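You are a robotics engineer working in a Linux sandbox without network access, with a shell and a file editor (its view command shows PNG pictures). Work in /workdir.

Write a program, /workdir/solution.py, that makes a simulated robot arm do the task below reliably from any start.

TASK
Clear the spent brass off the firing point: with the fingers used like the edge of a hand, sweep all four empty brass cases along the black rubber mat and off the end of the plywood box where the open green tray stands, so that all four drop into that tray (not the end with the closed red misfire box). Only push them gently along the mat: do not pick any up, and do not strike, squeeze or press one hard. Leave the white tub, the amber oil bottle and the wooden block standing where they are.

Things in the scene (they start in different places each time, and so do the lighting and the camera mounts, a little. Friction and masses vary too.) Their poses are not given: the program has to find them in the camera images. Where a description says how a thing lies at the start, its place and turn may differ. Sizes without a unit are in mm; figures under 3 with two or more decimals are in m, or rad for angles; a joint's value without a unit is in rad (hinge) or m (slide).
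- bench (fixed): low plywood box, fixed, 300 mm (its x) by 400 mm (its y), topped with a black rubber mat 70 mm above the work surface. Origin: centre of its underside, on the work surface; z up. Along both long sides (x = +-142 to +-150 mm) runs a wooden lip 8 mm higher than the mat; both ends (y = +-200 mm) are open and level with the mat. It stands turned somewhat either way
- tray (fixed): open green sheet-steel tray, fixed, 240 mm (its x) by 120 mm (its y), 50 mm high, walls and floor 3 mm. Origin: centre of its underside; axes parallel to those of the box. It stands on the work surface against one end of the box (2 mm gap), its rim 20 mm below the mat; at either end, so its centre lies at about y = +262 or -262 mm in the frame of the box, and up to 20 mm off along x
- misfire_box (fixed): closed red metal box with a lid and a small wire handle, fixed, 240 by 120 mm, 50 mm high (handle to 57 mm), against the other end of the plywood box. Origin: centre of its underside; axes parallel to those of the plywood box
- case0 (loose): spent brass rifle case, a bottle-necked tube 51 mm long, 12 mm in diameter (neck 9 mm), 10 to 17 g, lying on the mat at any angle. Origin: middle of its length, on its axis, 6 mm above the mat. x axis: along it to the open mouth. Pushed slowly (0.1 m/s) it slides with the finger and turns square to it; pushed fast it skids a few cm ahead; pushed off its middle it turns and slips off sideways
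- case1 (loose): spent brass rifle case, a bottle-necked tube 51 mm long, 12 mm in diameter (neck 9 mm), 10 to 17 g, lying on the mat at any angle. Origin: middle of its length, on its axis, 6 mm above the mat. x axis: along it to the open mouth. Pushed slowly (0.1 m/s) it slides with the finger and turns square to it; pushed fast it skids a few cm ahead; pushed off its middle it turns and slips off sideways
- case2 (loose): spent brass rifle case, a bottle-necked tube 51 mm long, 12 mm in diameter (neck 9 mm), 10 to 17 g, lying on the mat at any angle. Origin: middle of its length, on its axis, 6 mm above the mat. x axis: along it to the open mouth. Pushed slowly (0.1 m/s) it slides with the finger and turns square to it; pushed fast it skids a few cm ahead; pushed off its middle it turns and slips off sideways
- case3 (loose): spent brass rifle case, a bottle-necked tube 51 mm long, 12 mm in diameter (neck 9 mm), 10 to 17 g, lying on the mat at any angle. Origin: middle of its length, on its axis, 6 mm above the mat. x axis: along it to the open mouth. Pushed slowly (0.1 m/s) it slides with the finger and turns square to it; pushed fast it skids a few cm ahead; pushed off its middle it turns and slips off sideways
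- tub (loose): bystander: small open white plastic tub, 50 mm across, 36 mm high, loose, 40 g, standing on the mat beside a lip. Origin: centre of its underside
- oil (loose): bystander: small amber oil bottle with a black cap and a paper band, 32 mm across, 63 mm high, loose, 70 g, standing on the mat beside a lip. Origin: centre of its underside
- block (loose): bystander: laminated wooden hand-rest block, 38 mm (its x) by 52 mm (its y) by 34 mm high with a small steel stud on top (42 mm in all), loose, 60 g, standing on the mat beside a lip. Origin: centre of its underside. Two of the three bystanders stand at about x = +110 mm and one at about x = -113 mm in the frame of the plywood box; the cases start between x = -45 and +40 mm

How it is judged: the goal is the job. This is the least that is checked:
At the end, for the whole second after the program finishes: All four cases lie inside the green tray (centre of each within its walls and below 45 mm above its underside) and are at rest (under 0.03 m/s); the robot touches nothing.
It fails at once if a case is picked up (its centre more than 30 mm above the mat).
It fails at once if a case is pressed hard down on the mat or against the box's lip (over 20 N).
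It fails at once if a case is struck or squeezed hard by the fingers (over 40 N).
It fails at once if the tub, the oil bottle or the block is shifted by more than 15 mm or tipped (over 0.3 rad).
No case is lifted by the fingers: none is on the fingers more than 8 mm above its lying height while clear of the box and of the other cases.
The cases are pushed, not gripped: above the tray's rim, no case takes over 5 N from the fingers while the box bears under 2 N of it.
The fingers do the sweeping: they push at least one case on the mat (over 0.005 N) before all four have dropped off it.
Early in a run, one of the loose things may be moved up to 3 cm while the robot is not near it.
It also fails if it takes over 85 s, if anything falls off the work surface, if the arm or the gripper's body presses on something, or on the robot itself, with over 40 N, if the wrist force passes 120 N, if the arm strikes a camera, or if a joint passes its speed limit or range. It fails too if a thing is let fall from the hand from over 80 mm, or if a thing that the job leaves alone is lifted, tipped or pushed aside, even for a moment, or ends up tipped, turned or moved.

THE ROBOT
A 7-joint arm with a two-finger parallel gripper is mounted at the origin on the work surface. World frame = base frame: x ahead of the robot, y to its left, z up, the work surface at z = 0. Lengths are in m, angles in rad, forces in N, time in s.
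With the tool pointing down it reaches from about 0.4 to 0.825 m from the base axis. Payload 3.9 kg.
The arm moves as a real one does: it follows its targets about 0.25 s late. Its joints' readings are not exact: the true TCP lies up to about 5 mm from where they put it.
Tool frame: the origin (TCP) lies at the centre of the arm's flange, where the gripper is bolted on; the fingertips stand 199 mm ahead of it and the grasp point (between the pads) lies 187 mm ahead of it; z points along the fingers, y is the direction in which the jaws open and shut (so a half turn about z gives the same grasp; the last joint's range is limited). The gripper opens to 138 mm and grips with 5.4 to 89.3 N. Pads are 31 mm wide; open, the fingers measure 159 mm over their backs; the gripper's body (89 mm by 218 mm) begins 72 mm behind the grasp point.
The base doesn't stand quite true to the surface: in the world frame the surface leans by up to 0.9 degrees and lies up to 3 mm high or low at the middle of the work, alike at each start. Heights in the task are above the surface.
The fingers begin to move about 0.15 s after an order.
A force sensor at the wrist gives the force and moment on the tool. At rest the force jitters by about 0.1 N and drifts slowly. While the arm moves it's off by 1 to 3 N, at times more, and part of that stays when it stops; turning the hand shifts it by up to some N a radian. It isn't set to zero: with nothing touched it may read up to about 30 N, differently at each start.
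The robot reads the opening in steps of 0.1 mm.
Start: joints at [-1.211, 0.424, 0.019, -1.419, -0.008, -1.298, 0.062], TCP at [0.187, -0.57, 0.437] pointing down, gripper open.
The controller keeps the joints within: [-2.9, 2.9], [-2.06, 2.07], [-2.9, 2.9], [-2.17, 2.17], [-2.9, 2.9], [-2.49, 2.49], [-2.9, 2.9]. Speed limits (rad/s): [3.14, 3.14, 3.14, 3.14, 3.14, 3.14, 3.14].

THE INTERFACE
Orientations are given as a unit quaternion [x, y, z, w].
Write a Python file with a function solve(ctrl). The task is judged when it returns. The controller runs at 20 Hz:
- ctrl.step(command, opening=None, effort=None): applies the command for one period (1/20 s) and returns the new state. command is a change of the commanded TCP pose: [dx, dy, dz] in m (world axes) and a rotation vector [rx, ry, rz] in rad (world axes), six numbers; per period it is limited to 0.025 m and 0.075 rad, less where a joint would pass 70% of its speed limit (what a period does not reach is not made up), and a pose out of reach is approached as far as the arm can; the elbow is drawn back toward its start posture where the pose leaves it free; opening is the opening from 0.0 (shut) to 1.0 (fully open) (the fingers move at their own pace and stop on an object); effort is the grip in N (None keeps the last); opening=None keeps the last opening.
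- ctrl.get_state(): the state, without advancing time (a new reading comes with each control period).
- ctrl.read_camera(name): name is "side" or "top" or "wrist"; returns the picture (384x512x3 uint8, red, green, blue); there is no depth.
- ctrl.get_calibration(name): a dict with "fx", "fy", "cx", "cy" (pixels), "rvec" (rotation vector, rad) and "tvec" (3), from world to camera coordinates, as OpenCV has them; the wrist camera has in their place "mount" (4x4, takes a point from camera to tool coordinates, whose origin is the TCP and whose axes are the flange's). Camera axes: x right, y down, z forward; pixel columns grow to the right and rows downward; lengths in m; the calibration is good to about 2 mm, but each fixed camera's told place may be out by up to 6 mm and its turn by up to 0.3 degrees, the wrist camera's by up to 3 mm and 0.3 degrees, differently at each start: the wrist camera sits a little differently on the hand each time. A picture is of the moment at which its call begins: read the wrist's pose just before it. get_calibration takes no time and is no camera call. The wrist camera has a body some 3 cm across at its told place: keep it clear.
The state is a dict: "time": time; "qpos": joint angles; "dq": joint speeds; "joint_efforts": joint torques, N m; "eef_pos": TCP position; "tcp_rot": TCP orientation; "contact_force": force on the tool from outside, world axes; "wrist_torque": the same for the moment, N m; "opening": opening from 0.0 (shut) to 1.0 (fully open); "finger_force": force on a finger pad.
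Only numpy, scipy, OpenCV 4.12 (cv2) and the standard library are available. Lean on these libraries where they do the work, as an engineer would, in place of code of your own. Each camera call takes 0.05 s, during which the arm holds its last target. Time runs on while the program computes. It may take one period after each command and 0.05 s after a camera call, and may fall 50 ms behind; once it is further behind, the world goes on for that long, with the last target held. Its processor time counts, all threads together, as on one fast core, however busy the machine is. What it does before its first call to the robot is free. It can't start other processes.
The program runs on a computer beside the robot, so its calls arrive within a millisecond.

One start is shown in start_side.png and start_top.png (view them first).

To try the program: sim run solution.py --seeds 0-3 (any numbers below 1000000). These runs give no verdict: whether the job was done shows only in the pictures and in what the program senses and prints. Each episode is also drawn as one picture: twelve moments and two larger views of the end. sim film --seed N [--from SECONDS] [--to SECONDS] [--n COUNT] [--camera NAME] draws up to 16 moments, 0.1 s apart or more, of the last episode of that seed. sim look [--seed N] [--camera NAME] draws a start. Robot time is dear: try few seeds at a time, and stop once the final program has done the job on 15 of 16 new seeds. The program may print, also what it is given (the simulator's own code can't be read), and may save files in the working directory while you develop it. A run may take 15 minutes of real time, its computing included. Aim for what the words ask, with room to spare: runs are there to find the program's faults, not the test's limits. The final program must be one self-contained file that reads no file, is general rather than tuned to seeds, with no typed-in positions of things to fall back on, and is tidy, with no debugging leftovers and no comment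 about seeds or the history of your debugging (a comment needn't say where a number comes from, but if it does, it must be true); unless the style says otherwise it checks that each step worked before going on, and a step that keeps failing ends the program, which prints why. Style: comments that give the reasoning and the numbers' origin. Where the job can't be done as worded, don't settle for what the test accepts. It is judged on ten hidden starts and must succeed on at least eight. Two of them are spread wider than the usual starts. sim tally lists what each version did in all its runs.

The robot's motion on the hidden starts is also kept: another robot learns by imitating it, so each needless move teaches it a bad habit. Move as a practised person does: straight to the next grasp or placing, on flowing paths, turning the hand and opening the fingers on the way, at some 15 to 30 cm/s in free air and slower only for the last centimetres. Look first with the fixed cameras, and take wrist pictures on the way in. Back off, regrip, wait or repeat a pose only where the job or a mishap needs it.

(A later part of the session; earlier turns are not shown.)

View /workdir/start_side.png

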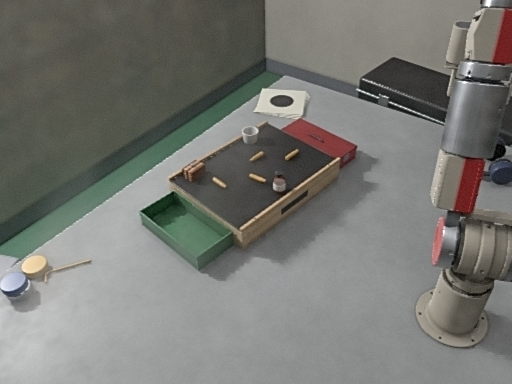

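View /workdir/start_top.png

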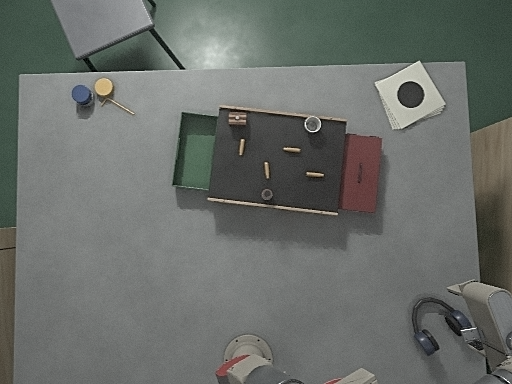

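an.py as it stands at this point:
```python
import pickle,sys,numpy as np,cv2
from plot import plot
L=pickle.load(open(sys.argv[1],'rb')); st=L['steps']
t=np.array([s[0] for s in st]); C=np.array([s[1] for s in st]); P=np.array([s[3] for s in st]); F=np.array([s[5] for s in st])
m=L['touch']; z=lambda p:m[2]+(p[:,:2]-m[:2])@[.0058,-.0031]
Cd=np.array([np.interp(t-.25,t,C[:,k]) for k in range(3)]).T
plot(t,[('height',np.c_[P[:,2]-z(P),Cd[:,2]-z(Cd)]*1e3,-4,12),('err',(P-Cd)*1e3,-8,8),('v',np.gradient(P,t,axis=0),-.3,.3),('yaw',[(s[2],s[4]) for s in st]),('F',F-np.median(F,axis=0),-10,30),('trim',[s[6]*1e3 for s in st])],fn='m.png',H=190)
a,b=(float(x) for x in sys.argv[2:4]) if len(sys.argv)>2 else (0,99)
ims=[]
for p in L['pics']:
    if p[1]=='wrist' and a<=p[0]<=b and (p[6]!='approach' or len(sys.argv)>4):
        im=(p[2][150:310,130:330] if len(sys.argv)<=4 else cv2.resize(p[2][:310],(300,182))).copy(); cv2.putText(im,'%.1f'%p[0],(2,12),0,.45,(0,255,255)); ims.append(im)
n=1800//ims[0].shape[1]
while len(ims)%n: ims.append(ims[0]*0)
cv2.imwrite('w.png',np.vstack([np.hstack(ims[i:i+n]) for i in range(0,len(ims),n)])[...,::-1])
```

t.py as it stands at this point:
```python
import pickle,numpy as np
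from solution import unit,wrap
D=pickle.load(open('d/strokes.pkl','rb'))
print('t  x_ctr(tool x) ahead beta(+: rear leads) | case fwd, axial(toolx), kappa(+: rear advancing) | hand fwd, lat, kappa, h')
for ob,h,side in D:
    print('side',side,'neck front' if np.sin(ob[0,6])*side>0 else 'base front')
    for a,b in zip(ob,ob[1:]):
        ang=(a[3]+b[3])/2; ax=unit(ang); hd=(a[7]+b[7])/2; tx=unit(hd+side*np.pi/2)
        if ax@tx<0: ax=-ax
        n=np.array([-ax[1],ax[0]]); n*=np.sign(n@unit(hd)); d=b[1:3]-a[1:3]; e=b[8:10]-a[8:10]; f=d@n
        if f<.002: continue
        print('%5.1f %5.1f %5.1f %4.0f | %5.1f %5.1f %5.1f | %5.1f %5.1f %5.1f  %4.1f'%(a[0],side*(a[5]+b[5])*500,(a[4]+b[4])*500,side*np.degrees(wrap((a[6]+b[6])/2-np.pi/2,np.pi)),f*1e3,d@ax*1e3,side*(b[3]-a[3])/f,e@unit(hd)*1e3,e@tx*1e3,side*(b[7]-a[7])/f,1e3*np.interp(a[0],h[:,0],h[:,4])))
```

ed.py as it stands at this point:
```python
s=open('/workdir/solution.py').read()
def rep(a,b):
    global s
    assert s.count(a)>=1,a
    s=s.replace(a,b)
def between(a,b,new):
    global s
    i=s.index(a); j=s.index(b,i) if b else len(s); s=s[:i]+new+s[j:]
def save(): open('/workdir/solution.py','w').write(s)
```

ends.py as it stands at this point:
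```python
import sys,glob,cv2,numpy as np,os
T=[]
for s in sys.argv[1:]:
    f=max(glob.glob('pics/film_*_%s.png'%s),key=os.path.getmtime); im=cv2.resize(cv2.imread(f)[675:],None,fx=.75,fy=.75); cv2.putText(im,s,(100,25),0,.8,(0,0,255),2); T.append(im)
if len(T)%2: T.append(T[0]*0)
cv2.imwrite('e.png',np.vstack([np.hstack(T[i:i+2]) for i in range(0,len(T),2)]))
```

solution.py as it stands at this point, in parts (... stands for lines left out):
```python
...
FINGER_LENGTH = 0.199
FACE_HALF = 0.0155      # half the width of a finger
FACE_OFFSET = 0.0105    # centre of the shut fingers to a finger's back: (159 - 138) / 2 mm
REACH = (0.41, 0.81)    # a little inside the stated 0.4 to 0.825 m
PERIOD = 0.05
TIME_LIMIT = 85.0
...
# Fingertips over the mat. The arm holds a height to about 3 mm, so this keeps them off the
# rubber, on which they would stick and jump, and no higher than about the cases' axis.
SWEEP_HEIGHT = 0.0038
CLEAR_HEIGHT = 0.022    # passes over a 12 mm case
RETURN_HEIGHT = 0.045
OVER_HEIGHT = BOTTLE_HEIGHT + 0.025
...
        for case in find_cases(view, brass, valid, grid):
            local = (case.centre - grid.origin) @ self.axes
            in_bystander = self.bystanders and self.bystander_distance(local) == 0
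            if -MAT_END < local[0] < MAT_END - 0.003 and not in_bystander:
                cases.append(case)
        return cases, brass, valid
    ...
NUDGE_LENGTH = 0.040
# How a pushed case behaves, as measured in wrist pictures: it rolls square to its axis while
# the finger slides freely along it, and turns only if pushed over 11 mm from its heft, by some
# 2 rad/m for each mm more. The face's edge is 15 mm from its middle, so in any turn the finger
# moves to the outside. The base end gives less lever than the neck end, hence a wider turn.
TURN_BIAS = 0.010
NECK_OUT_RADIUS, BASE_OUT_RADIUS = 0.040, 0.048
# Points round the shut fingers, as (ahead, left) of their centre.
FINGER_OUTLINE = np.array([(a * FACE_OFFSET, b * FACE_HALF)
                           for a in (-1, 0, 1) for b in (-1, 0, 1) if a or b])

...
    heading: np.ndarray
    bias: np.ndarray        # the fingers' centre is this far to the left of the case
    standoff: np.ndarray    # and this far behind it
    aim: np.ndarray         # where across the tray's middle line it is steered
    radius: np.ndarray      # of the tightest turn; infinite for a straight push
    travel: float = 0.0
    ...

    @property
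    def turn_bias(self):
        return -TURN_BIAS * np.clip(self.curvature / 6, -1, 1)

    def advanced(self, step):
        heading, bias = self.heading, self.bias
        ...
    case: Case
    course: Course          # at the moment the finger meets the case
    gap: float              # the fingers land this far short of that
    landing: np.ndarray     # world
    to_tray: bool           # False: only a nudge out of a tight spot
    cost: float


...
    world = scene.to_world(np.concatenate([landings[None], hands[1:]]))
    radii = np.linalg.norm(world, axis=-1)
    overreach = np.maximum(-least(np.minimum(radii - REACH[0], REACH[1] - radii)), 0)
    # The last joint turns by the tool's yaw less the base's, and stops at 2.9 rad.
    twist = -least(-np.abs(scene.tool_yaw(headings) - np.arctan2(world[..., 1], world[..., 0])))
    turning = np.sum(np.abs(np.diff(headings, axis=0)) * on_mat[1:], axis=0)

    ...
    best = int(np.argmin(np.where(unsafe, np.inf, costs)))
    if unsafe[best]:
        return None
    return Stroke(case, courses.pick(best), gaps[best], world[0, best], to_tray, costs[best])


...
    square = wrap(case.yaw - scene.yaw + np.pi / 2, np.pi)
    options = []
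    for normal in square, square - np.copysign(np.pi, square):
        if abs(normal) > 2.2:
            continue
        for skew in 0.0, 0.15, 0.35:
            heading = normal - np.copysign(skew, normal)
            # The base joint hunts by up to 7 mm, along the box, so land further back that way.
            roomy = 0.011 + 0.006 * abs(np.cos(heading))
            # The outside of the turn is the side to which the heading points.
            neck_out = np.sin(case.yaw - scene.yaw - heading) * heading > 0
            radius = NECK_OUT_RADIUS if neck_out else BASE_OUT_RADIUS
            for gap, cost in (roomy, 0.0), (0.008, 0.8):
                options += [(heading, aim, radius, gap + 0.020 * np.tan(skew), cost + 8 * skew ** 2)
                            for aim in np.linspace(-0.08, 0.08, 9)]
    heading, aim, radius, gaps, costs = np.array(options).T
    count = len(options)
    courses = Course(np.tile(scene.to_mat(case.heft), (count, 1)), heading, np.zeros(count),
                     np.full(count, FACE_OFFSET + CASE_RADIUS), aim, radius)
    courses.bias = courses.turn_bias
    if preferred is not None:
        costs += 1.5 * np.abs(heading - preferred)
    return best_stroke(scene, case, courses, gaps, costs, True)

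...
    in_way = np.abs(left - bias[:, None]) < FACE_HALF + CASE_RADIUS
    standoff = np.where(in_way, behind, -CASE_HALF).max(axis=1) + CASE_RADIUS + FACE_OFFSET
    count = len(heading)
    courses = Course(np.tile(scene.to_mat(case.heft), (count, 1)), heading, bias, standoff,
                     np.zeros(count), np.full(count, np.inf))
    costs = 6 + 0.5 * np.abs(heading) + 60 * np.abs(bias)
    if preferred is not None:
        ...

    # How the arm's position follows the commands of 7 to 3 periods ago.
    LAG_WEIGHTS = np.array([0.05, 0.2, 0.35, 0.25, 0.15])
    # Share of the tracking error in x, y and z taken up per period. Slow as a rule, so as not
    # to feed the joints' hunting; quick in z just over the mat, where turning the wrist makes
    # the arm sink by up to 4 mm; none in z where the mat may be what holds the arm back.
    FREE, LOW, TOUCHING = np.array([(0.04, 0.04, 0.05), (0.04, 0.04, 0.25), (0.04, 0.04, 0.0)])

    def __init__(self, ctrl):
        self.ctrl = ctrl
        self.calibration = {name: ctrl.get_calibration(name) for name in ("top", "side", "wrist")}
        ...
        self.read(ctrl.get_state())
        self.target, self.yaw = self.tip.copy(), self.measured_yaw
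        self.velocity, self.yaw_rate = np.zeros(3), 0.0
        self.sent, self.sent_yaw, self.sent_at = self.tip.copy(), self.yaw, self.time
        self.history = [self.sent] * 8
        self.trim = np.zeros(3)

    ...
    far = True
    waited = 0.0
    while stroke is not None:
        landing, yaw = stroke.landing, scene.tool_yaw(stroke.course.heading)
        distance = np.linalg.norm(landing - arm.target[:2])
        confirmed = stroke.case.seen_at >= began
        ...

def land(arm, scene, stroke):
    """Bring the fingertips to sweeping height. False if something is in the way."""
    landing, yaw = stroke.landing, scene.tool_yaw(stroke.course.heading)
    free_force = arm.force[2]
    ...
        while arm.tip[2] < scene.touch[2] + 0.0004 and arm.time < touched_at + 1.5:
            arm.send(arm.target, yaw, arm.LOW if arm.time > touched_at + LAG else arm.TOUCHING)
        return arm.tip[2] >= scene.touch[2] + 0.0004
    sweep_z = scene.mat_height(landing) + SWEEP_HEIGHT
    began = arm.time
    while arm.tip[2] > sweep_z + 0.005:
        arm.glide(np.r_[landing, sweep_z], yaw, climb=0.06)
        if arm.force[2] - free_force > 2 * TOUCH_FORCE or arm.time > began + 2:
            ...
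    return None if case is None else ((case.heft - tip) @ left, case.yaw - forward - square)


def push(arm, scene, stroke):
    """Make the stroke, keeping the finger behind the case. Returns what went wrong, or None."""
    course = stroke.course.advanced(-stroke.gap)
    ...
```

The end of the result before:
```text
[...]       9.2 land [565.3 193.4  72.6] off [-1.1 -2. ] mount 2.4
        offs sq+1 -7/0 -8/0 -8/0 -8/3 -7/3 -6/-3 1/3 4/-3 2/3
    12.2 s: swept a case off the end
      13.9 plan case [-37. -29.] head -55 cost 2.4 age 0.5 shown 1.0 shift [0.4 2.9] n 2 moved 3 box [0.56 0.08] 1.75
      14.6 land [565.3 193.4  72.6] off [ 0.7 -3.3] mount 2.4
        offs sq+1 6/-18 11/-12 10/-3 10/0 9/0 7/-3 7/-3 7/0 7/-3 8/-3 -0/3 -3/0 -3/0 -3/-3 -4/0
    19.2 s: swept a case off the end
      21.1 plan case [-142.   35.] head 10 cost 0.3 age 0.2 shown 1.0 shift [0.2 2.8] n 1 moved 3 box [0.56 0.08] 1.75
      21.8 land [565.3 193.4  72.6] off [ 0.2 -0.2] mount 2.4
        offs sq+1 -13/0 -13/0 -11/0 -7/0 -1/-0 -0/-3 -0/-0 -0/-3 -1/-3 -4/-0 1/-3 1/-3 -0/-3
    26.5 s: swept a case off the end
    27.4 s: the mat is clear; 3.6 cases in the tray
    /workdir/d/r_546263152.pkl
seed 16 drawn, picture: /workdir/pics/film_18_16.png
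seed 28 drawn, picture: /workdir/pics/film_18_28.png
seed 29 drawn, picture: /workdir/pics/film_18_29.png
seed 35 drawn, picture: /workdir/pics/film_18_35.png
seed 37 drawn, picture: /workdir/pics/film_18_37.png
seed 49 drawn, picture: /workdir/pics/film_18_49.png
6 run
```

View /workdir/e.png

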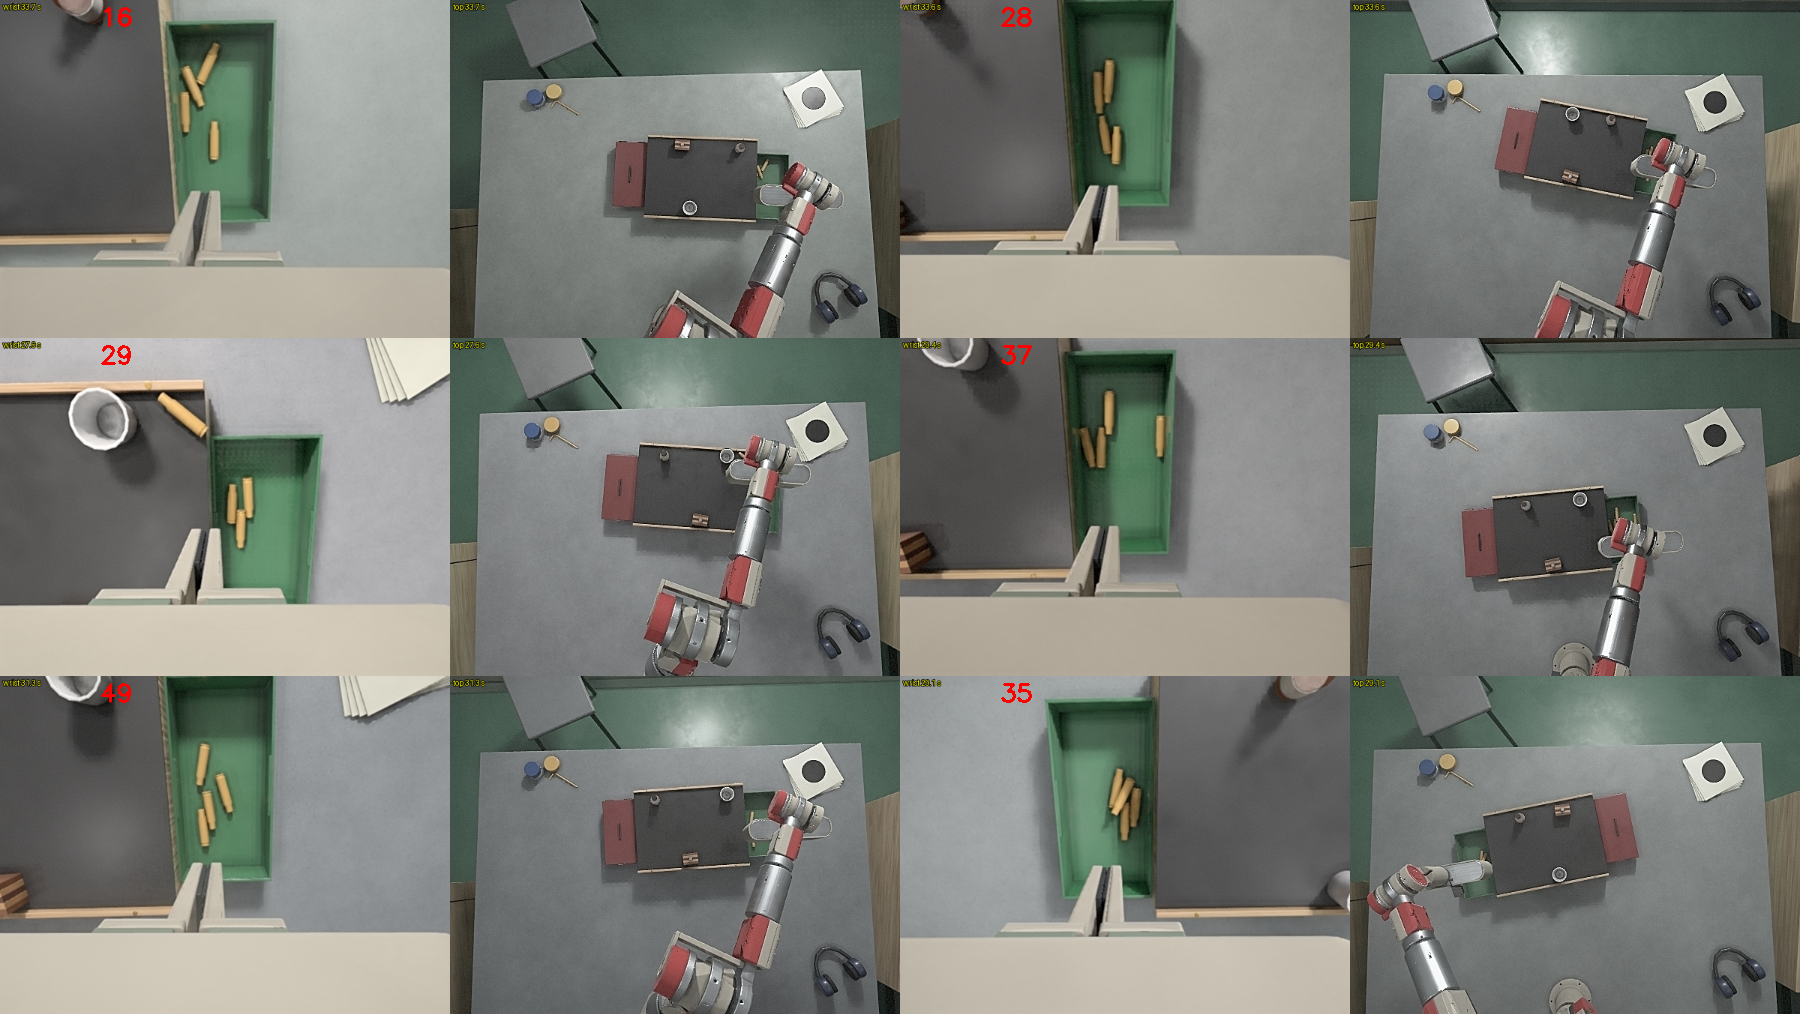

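```bash
cd /workdir; python3 an.py d/r_503502468.pkl; mv m.png m0.png; python3 an.py d/r_503299683.pkl; mv m.png m1.png; python3 an.py d/r_516450603.pkl 0 9; cat > t.py <<'E'
import solution as S, numpy as np, cv2, pickle
L=pickle.load(open('d/r_516450603.pkl','rb')); o,y,_=L['scene']; g=S.Grid(o,y,(-.226,-.15),(.226,.15),.002); T=[]
for w in L['pics']:
    if w[1]!='wrist' and w[0]<10:
        p=S.Picture(w[2],w[3],np.ones((384,512),np.uint8),28); v,va=p.flatten(g,.076); cs=S.find_cases(v,S.brass_mask(p,v,g),va,g); v=cv2.resize(v,None,fx=2,fy=2)
        for k in cs: cv2.arrowedLine(v,*[np.round(2*g.pixels((q-o)@g.axes)).astype(int) for q in k.spine(2)],(255,0,0),1)
        cv2.putText(v,'%.1f %s'%w[:2],(2,14),0,.5,(0,255,255)); T.append(v)
while len(T)%4: T.append(T[0]*0)
cv2.imwrite('m.png',np.vstack([np.hstack(T[i:i+4]) for i in range(0,len(T),4)])[...,::-1])
E
python3 t.py
```

View /workdir/m0.png

View /workdir/m1.png

View /workdir/w.png

View /workdir/m.png

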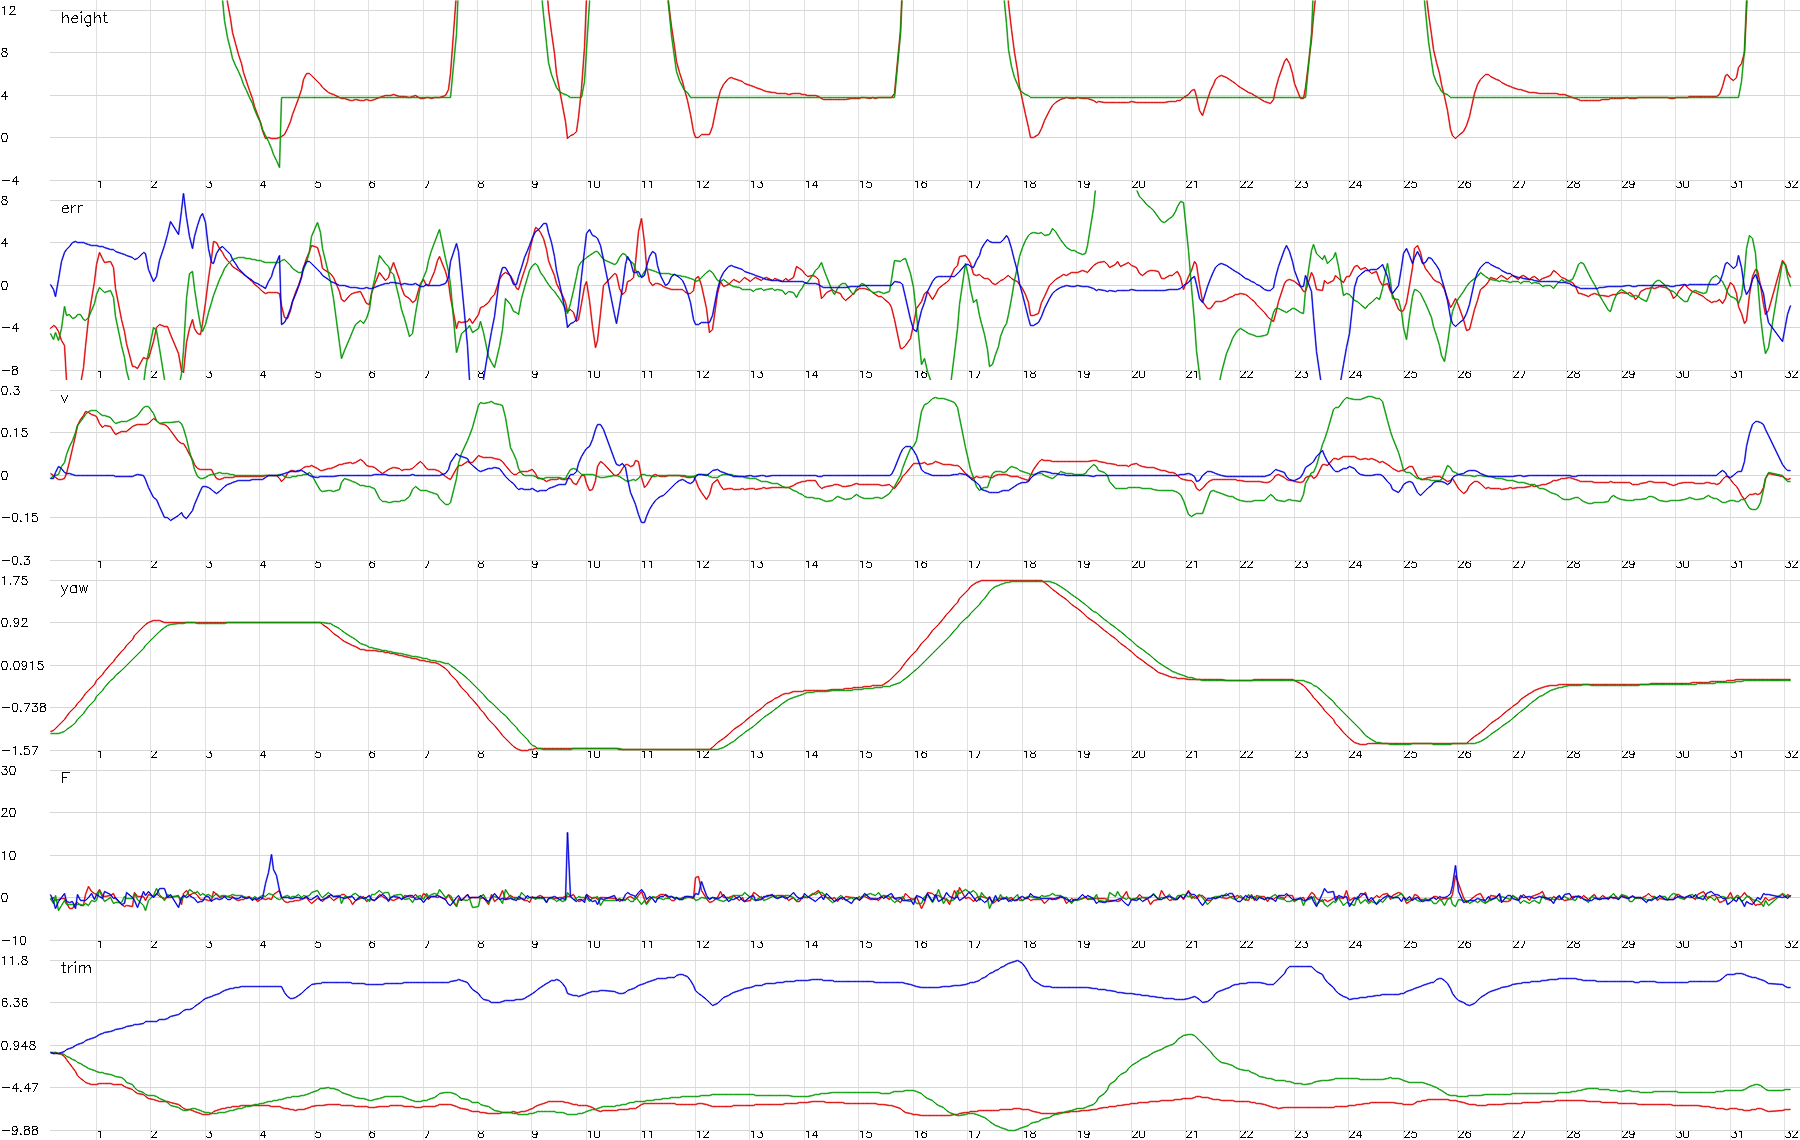

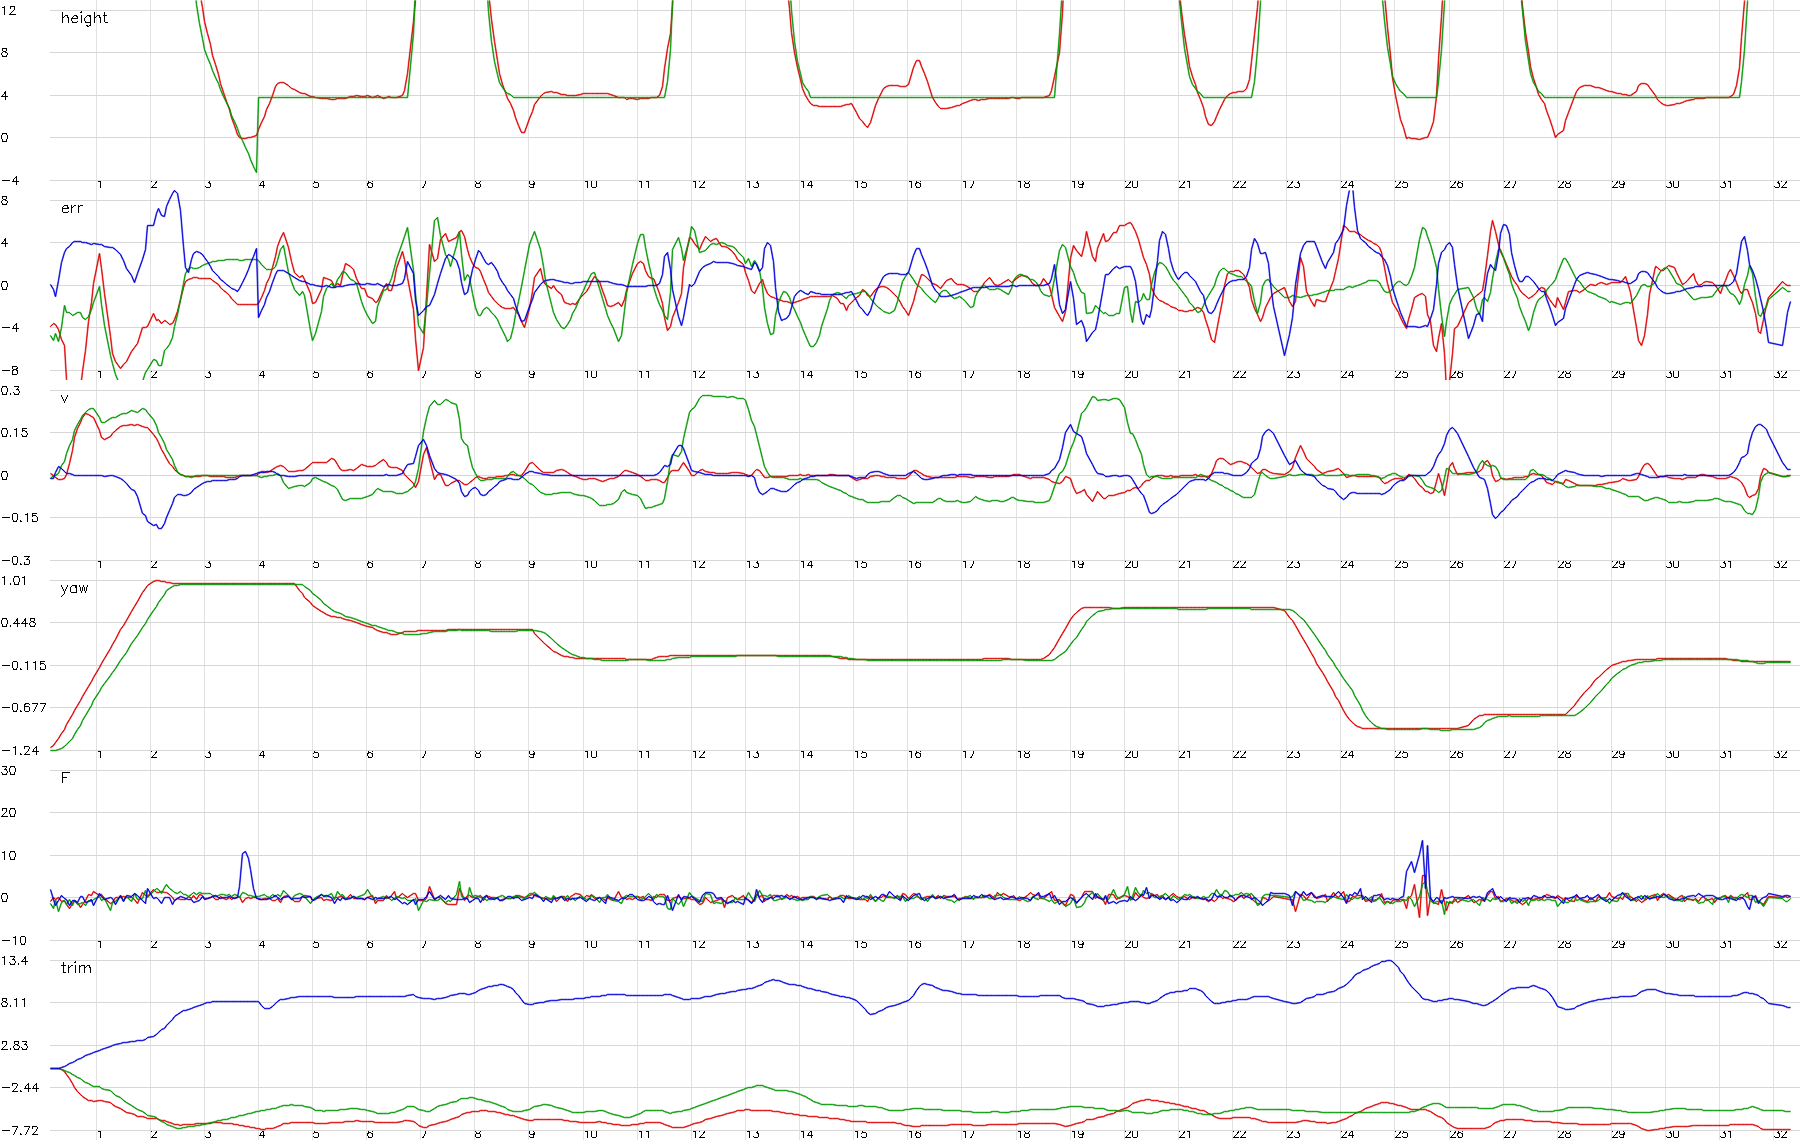

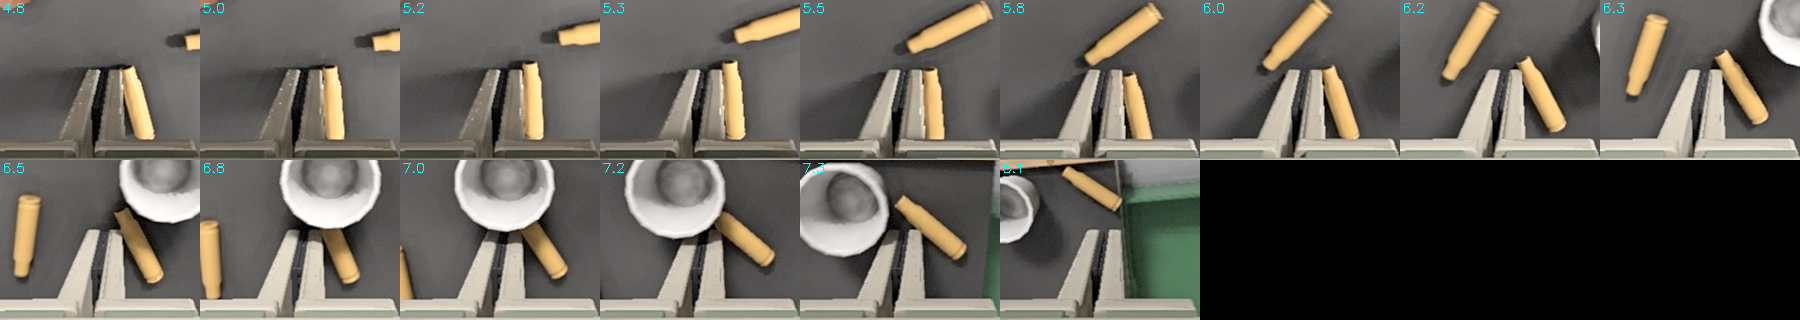

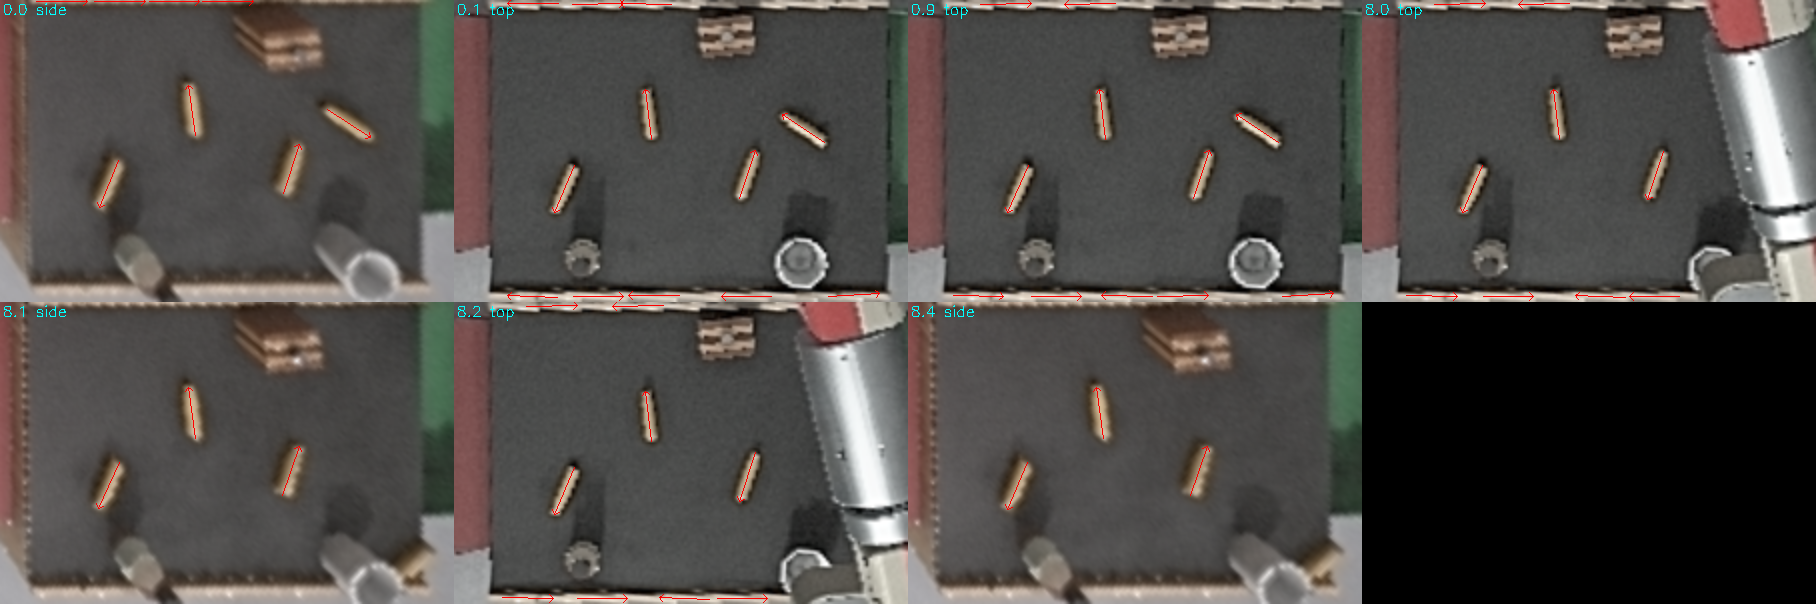

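```bash
cd /workdir; cp solution.py v3.py; python3 - <<'E'
from ed import *
between("# 2 rad/m for each mm more.","# Points round",'''# 2 rad/m for each mm more. The face's edge is 15 mm from its middle, so in any turn the finger
# moves to the outside: to the very end if that is the base, but only to the shoulder if it is
# the neck, because pushed on its thin neck a case rolls away instead of turning.
BASE_OUT_BIAS, NECK_OUT_BIAS = 0.010, 0.0045
TURN_RADIUS = 0.045
''')
rep('''    aim: np.ndarray ''','''    neck_side: np.ndarray   # +1 if the case's neck points left, -1 if right
    aim: np.ndarray ''')
rep('''        return -TURN_BIAS * np.clip(self.curvature / 6, -1, 1)
''','''        outside = -np.clip(self.curvature / 6, -1, 1)
        return outside * np.where(outside * self.neck_side > 0, NECK_OUT_BIAS, BASE_OUT_BIAS)
''')
between("            # The outside of the turn is the side","    courses.bias = ",'''            for gap, cost in (roomy, 0.0), (0.008, 0.8):
                options += [(heading, aim, gap + 0.020 * np.tan(skew), cost + 8 * skew ** 2)
                            for aim in np.linspace(-0.08, 0.08, 9)]
    heading, aim, gaps, costs = np.array(options).T
    count = len(options)
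    courses = Course(place=np.tile(scene.to_mat(case.heft), (count, 1)), heading=heading,
                     bias=np.zeros(count), standoff=np.full(count, FACE_OFFSET + CASE_RADIUS),
                     neck_side=np.sign(np.sin(case.yaw - scene.yaw - heading)), aim=aim,
                     radius=np.full(count, TURN_RADIUS))
''')
rep("if abs(normal) > 2.2:","if abs(normal) > 2.45:      # the long way round, by more than 140 degrees")
rep('''    courses = Course(np.tile(scene.to_mat(case.heft), (count, 1)), heading, bias, standoff,
                     np.zeros(count), np.full(count, np.inf))''','''    courses = Course(place=np.tile(scene.to_mat(case.heft), (count, 1)), heading=heading,
                     bias=bias, standoff=standoff, neck_side=np.zeros(count), aim=np.zeros(count),
                     radius=np.full(count, np.inf))''')
# nudges may use either finger
rep('''    twist = -least(-np.abs(scene.tool_yaw(headings) - np.arctan2(world[..., 1], world[..., 0])))''',
'''    yaws = scene.tool_yaw(headings if to_tray else wrap(headings, np.pi))
    twist = -least(-np.abs(yaws - np.arctan2(world[..., 1], world[..., 0])))''')
rep("    # The last joint turns by the tool's yaw less the base's, and stops at 2.9 rad.\n","    # The last joint turns by the tool's yaw less the base's, and stops at 2.9 rad. A nudge\n    # need not end towards the tray, so it can use whichever finger is nearer.\n")
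rep("return Stroke(case, courses.pick(best), gaps[best], world[0, best], to_tray, costs[best])","return Stroke(case, courses.pick(best), gaps[best], world[0, best], yaws[0, best], to_tray,\n                  costs[best])")
rep("    landing: np.ndarray     # world\n","    landing: np.ndarray     # world\n    yaw: float              # of the tool on landing\n")
rep("stroke.landing, scene.tool_yaw(stroke.course.heading)","stroke.landing, stroke.yaw")
rep('''            if -MAT_END < local[0] < MAT_END - 0.003 and not in_bystander:''','''            # At the very edges it is a case in the tray, or a stretch of lip.
            if np.all(np.abs(local) < (MAT_END - 0.003, MAT_SIDE - 0.012)) and not in_bystander:''')
rep("REACH = (0.41, 0.81)","START_TCP = np.array([0.187, -0.570, 0.437])\nREACH = (0.41, 0.81)")
between("    # Share of the tracking error in x","    def __init__(self, ctrl)",'''    # Share of the tracking error in x, y and z taken up per period. Slow in free flight, where
    # the error soon passes; quicker just over the mat, most of all in z, as turning the wrist
    # makes the arm sink by up to 4 mm; none in z where the mat may be what holds the arm back.
    FREE, LOW, TOUCHING = np.array([(0.01, 0.01, 0.01), (0.05, 0.05, 0.25), (0.03, 0.03, 0.0)])

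''')
rep('''        self.sent, self.sent_yaw, self.sent_at = self.tip.copy(), self.yaw, self.time
''','''        # Commands are changes to the controller's own target, which begins at the stated start
        # pose. The first readings sag about 1 cm from that.
        self.sent = self.tip + limited(START_TCP - self.state["eef_pos"], 0.015)
        self.sent_yaw, self.sent_at = self.yaw, self.time
''')
rep("CLEAR_HEIGHT = 0.022","# After a descent the arm dips 4 mm further for half a second, so it is sent that much higher.\nLANDING_EXTRA = 0.003\nCLEAR_HEIGHT = 0.022")
rep("so it is sent that much higher.","so it is stopped short at first.")
rep('''    sweep_z = scene.mat_height(landing) + SWEEP_HEIGHT
    began = arm.time
    while arm.tip[2] > sweep_z + 0.005:''','''    sweep_z = scene.mat_height(landing) + SWEEP_HEIGHT + LANDING_EXTRA
    began = arm.time
    while arm.tip[2] > sweep_z + 0.004:''')
between("def push(arm","def rise(",'''def trouble_ahead(scene, course, skew):
    """Why the next 3 cm of a stroke that has left its plan must not be made, or None."""
    for _ in range(5):
        ends = np.outer((-1, 1), (-np.sin(skew), np.cos(skew))) * CASE_HALF
        points = np.vstack([carry(FINGER_OUTLINE, course.hand, course.heading),
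                            carry(ends, course.place, course.heading)])
        if scene.bystander_distance(points).min() < 0.005:
            return "the stroke was straying towards a bystander"
        # Further out, the middle of the case could be beyond the tray's side wall.
        if course.place[0] > MAT_END - 0.03 and abs(course.place[1]) > 0.088:
            return "the stroke was straying wide of the tray"
        course = course.advanced(0.0075)
    return None


def push(arm, scene, stroke):
    """Make the stroke, keeping the finger behind the case. Returns what went wrong, or None."""
    course = stroke.course.advanced(-stroke.gap)
    extra_height = min(arm.target[2] - scene.mat_height(stroke.landing) - SWEEP_HEIGHT,
                       LANDING_EXTRA)
    forces = [arm.force]
    past = [(arm.time, float(course.bias), 0.0, 0.0)]   # time, bias, sidestep so far, travel
    began = looked_at = arm.time
    speed = sidestep = wanted_sidestep = 0.0
    offset, skew, drift = -float(course.bias), 0.0, 0.0
    misses = 0
    while course.place[0] < MAT_END + RUN_OUT if stroke.to_tray else course.travel < NUDGE_LENGTH:
        # Slower in a turn: 4 cm/s on the tightest, where the wrist then turns at 0.9 rad/s.
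        curvature = abs(course.curvature)
        top_speed = PUSH_SPEED / (1 + curvature / 17)
        if course.travel < SEATING:
            top_speed = min(MEET_SPEED, top_speed + 1.5 * max(-course.travel, 0))
        speed = min(speed + PUSH_ACCEL * arm.dt, top_speed)
        step = speed * arm.dt
        course = course.advanced(step)
        # A case that lies askew rolls off sideways, and the finger goes with it.
        wanted_sidestep += drift * step
        aside = np.clip(wanted_sidestep - sidestep, -0.7 * step, 0.7 * step)
        course.place = course.place + aside * unit(course.heading + np.pi / 2)
        sidestep += aside
        hand = scene.to_world(course.hand)
        height = SWEEP_HEIGHT + np.interp(arm.time - began, (0.2, 0.7), (extra_height, 0))
        arm.send(np.r_[hand, scene.mat_height(hand) + height],
                 stroke.yaw + course.heading - stroke.course.heading, arm.LOW)
        past.append((arm.time, float(course.bias), sidestep, course.travel))

        # Fingertips that are down on the rubber are not pressing on a case, and soon lift.
        forces.append(arm.force)
        brushing = arm.tip[2] < scene.mat_height(hand) + 0.001
        if np.linalg.norm(arm.force - np.median(forces[-20:], axis=0)) > JAM_FORCE * (1 + brushing):
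            return "the fingers met resistance"

        # Watch more often in a turn, and not once the case is about to tip over the edge.
        if not (stroke.to_tray and course.travel > -0.004 and course.place[0] < MAT_END
                and arm.time > looked_at + (0.17 if curvature > 3 or drift else 0.32)):
            continue
        looked_at = arm.time
        seen = case_on_face(arm, scene, course.neck_side * np.pi / 2, offset, skew)
        lost = seen is None or abs(seen[0]) > FACE_HALF + 0.010 or abs(seen[1]) > 0.6
        misses = misses + 1 if lost else 0
        if misses == 2:
            return "the case slipped off the finger"
        if seen is None:
            continue
        # The picture shows the outcome of what was commanded one lag ago. Errors of 1 mm or
        # 4 degrees are within the picture's grain.
        offset, skew = seen
        times, *columns = np.array(past).T
        bias, old_sidestep, travel = (np.interp(looked_at - LAG, times, c) for c in columns)
        drift = 0.7 * np.tan(beyond(skew, 0.07)) if travel > SEATING else 0.0
        wanted_sidestep = (old_sidestep + 0.8 * beyond(offset + bias, 0.001)
                           + drift * (course.travel - travel))
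        # Ease the turn for a case that lags it by over 10 degrees, until it has caught up.
        behind = -skew * np.sign(course.curvature) if travel > 3 * SEATING else 0.0
        course.radius = np.interp(behind, (0.17, 0.35), (TURN_RADIUS, 0.15))
        if abs(sidestep) > 0.005 and (trouble := trouble_ahead(scene, course, skew)):
            return trouble
    return None


''')
save()
E
python3 off.py | cut -d'[' -f3 | cut -d']' -f1 | paste - - - -; sim run dev.py --seeds 16,28,29,49; python3 ends.py 16 28 29 49
```

```text
0.1, 0.1, 0.1, 0.2	1.6, 0.9, 0.6, 0.8	0.1, 0.9, 1.4, 2.2	1.1, 0.3, 0.9, 0.6
0.1, 0.4, 1.5, 0.3	0.1, 0.9, 1.7, 0.1	0.2, 2.5, 0.1, 1.5	1.2, 0.6, 0.8, 1.1
0.6, 0.8, 1.6, 1.8	0.9, 0.7, 0.4, 1.4	0.3, 2.7, 1.8, 1.6	0.1, 0.7, 0.2, 1.8
0.1, 0.5, 0.3, 1.8	0.2, 0.2, 0.4, 0.6	0.7, 0.4, 0.1, 7.5	1.8, 1.0, 1.7, 0.4
1.1, 0.9, 1.5, 1.6	1.0, 0.0, 0.9, 0.3	1.9, 0.3, 0.4, 1.1	1.7, 0.1, 0.2, 1.8
0.4, 0.5, 0.0, 0.4	0.1, 1.0, 0.9, 0.2	0.1, 1.5, 1.7, 1.2	0.2, 0.1, 1.4, 1.0
0.5, 1.1, 1.4, 0.3	1.3, 1.5, 0.0, 2.2	0.7, 1.4, 4.3, 1.2	2.6, 0.3, 0.1, 1.6
0.2, 1.1, 1.7, 0.8	1.5, 0.0, 2.1, 1.2	0.1, 0.2, 1.3, 0.5	1.6, 0.0, 0.8, 0.5
0.6, 0.1, 1.2, 0.4	0.1, 0.5, 2.3, 0.2	0.9, 0.2, 2.2, 0.0	2.3, 2.3, 0.5, 1.3
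0.8, 0.7, 0.8, 0.6	0.0, 0.1, 0.5, 0.5	0.2, 0.7, 1.5, 1.8	0.2, 1.0, 0.7, 0.3
0.1, 0.7, 0.1, 0.0	1.7, 1.1, 1.3, 0.2	1.4, 1.1, 0.5, 0.1	0.2, 0.2, 1.8, 1.1
0.2, 0.9, 1.2, 0.6	1.5, 1.7, 0.3, 0.5	0.2, 0.7, 1.9, 1.4	0.1, 0.1, 0.2, 2.6
seed 16: ran (31.48 s, 0.08 s of it while the program computed)
  peaks (forces smoothed over 0.04 s; joint_speed as a share of its limit): {'wrist_N': 8.37, 'joint_speed': 0.39}
  printed:
    found 4 cases and 3 bystanders
      2.4 plan case [104. -25.] head 50 cost 0.7 age 0.4 shown 1.0 shift [ 5.9 12. ] n 4 moved 12 box [ 0.54 -0.1 ] -1.63
      4.0 land [ 480.  -185.4   73.4] off [-1.6 -0.7] mount 4.4
        offs sq+1 -7/9 -7/9 -7/0 -6/0 -6/0 -3/0 -2/0
    6.4 s: swept a case off the end
      7.8 plan case [45. 18.] head 24 cost 0.4 age 0.5 shown 1.0 shift [ 4.1 10.5] n 3 moved 11 box [ 0.54 -0.11] -1.63
      8.4 land [ 480.  -185.4   73.4] off [-0.9 -1.7] mount 3.7
        offs sq-1 -6/3 -6/0 -13/3 -13/0 -8/0 -6/0 -2/0 1/0 -4/0
    11.3 s: swept a case off the end
      13.4 plan case [-130.   24.] head 5 cost 0.1 age 0.5 shown 1.0 shift [ 3.7 10.3] n 2 moved 10 box [ 0.54 -0.11] -1.63
      13.9 land [ 480.  -185.4   73.4] off [-0.9 -0.5] mount 3.7
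        offs sq-1 -3/3 -5/-0 -4/-0 -0/-0 -3/-0 1/-0 1/-0 -2/-0 1/-0 -3/-0 -0/-0 0/-0
    18.5 s: swept a case off the end
      20.6 plan case [-42. -37.] head 40 cost 7.5 age 0.6 shown 1.0 shift [ 4.1 10. ] n 1 moved 9 box [ 0.54 -0.11] -1.63
      21.2 land [ 480.  -185.4   73.4] off [-0.9 -1.8] mount 3.7
        offs 
    22.1 s: nudged a case into the open
      24.3 plan case [ -7. -11.] head -52 cost 0.9 age 1.4 shown 1.0 shift [ 4.1 10. ] n 1 moved 39 box [ 0.54 -0.11] -1.63
      25.1 land [ 480.  -185.4   73.4] off [-0.4 -0.3] mount 3.7
        offs sq+1 8/3 9/3 10/0 7/0 8/0 8/-3 6/0 7/0 8/0 -3/0 -3/0 -1/0 -1/0
    28.9 s: swept a case off the end
    29.8 s: the mat is clear; 3.7 cases in the tray
    /workdir/d/r_794038852.pkl
seed 28: ran (31.65 s)
  peaks (forces smoothed over 0.04 s; joint_speed as a share of its limit): {'wrist_N': 7.59, 'joint_speed': 0.48}
  printed:
    found 4 cases and 3 bystanders
      2.8 plan case [103. -39.] head 64 cost 0.8 age 0.4 shown 1.0 shift [0. 0.] n 4 moved 3 box [ 0.64 -0.05] -1.75
      4.5 land [ 571.4 -115.4   73.7] off [-2.3  0.1] mount -0.3
        offs sq-1 -11/0 -15/0 -13/-3 -4/3 3/9 -0/9 -7/3 -6/0 -2/0 -5/3
    7.2 s: swept a case off the end
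      8.8 plan case [35. 29.] head -85 cost 1.4 age 0.9 shown 1.0 shift [3.  1.6] n 3 moved 5 box [ 0.65 -0.05] -1.75
      9.5 land [ 571.4 -115.4   73.7] off [ 1.1 -2. ] mount -0.3
        offs sq+1 11/0 16/0 17/3 14/0 12/-3 9/-6 7/-3 6/0 7/-3 6/0 4/0 2/0 -0/0 1/0
    13.3 s: swept a case off the end
      15.1 plan case [-27. -35.] head 111 cost 4.3 age 0.3 shown 1.0 shift [ 2.7 -0.1] n 2 moved 2 box [ 0.65 -0.05] -1.75
      15.8 land [ 571.4 -115.4   73.7] off [-0.  -1.8] mount -0.3
        offs sq-1 -12/0 -13/3 -12/-3 -12/3 -9/3 -8/0 -14/3 -17/12 -12/12 -8/12 -7/3 -7/0 -6/3 -6/-3 -7/-12 -6/-12 -2/0 2/0 1/0 1/-0 3/-0
    21.1 s: swept a case off the end
      23.1 plan case [-118.   34.] head -72 cost 1.2 age 0.2 shown 1.0 shift [ 3.  -0.3] n 1 moved 4 box [ 0.65 -0.05] -1.75
      23.7 land [ 571.4 -115.4   73.7] off [ 0.4 -1.6] mount -0.3
        offs sq+1 7/3 11/3 12/3 14/0 14/0 13/0 11/-3 7/0 8/-3 7/0 -1/0 1/0 0/0 -1/0 -1/0 -2/0 0/0 -0/0
    29.1 s: swept a case off the end
    30.1 s: the mat is clear; 3.8 cases in the tray
    /workdir/d/r_800152442.pkl
seed 29: ran (27.31 s, 0.06 s of it while the program computed)
  peaks (forces smoothed over 0.04 s; joint_speed as a share of its limit): {'wrist_N': 4.26, 'joint_speed': 0.28}
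  printed:
    found 4 cases and 3 bystanders
      2.8 plan case [116. -21.] head -57 cost 2.8 age 0.4 shown 1.0 shift [5.  7.2] n 4 moved 8 box [ 0.63 -0.07] -1.66
      4.7 land [ 621.3 -172.7   74.2] off [-4.4 -1.7] mount 4.4
        offs sq-1 5/0 4/-0 3/0 3/0 1/-6 -1/-15 -3/-21 -7/-30 -9/-30 -11/-36
    7.2 s: swept a case off the end
      8.7 plan case [61. 26.] head 12 cost 0.4 age 0.5 shown 1.0 shift [3.4 7.1] n 3 moved 7 box [ 0.63 -0.07] -1.66
      9.3 land [ 621.3 -172.7   74.2] off [ 1.5 -3.1] mount 3.7
        offs sq-1 -10/6 -10/9 -10/-3 -9/6 -5/3 -3/0 -2/3
    11.8 s: swept a case off the end
      13.6 plan case [-39. -35.] head -7 cost 0.3 age 0.5 shown 1.0 shift [3.7 6.8] n 2 moved 8 box [ 0.63 -0.07] -1.66
      14.2 land [ 621.3 -172.7   74.2] off [-0.7 -2.7] mount 3.7
        offs sq-1 6/3 4/0 6/3 2/-3 -2/-3 -7/-3 -8/-6 -8/-6 -0/-6 2/-6 -1/-6 -6/-3
    17.9 s: swept a case off the end
      19.8 plan case [-124.   37.] head 5 cost 1.4 age 0.4 shown 1.0 shift [3.7 6.8] n 1 moved 8 box [ 0.63 -0.07] -1.66
      20.4 land [ 621.3 -172.7   74.2] off [1.5 1. ] mount 3.7
        offs sq+1 -5/18 -5/21 -7/9 -4/0 0/0 1/0 0/0 0/0 0/0 0/0 -2/0 -3/0
    25.0 s: swept a case off the end
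    stopped: the fingers cannot get behind any case without touching something
    /workdir/d/r_809594500.pkl
seed 49: ran (29.35 s)
  peaks (forces smoothed over 0.04 s; joint_speed as a share of its limit): {'wrist_N': 8.67, 'joint_speed': 0.47}
  printed:
    found 4 cases and 3 bystanders
      2.8 plan case [107. -25.] head 8 cost 0.1 age 0.4 shown 1.0 shift [2.9 8.2] n 4 moved 7 box [ 0.62 -0.07] -1.52
      4.8 land [ 604.  -147.7   73.9] off [-5.  -1.4] mount 0.4
        offs sq-1 -3/0 -2/-0 2/0 -0/0
    6.8 s: swept a case off the end
      8.2 plan case [30. 18.] head -13 cost 0.1 age 0.5 shown 1.0 shift [1.  7.6] n 3 moved 8 box [ 0.62 -0.07] -1.52
      8.9 land [ 604.  -147.7   73.9] off [-0.1  0.8] mount 0.4
        offs sq-1 6/0 6/0 1/-0 2/0 -1/0 -2/0 -1/-0
    11.8 s: swept a case off the end
      13.2 plan case [-19. -34.] head 23 cost 0.2 age 0.2 shown 1.0 shift [0.5 6.9] n 2 moved 6 box [ 0.62 -0.07] -1.52
      13.9 land [ 604.  -147.7   73.9] off [-0.1 -0.4] mount 0.4
        offs sq-1 -3/0 -7/-0 -14/-0 -9/-0 -0/-0 -2/-0 -1/-0 1/-0 -4/-0
    17.4 s: swept a case off the end
      19.5 plan case [-134.   29.] head -117 cost 2.6 age 0.4 shown 0.7 shift [0.5 6.9] n 1 moved 7 box [ 0.62 -0.07] -1.52
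      20.1 land [ 604.  -147.7   73.9] off [0.4 0.3] mount 0.4
        offs sq+1 6/3 12/3 13/3 13/0 12/-3 12/-3 11/-3 10/0 8/0 6/0 8/-6 7/-9 7/-3 7/0 7/0 5/0 2/0 -1/0 -3/0 -1/0 -1/0 -2/0 -1/0 -2/0
    26.8 s: swept a case off the end
    27.8 s: the mat is clear; 3.5 cases in the tray
    /workdir/d/r_814088641.pkl
seed 16 drawn, picture: /workdir/pics/film_22_16.png
seed 28 drawn, picture: /workdir/pics/film_22_28.png
seed 29 drawn, picture: /workdir/pics/film_22_29.png
seed 49 drawn, picture: /workdir/pics/film_22_49.png
4 run
```

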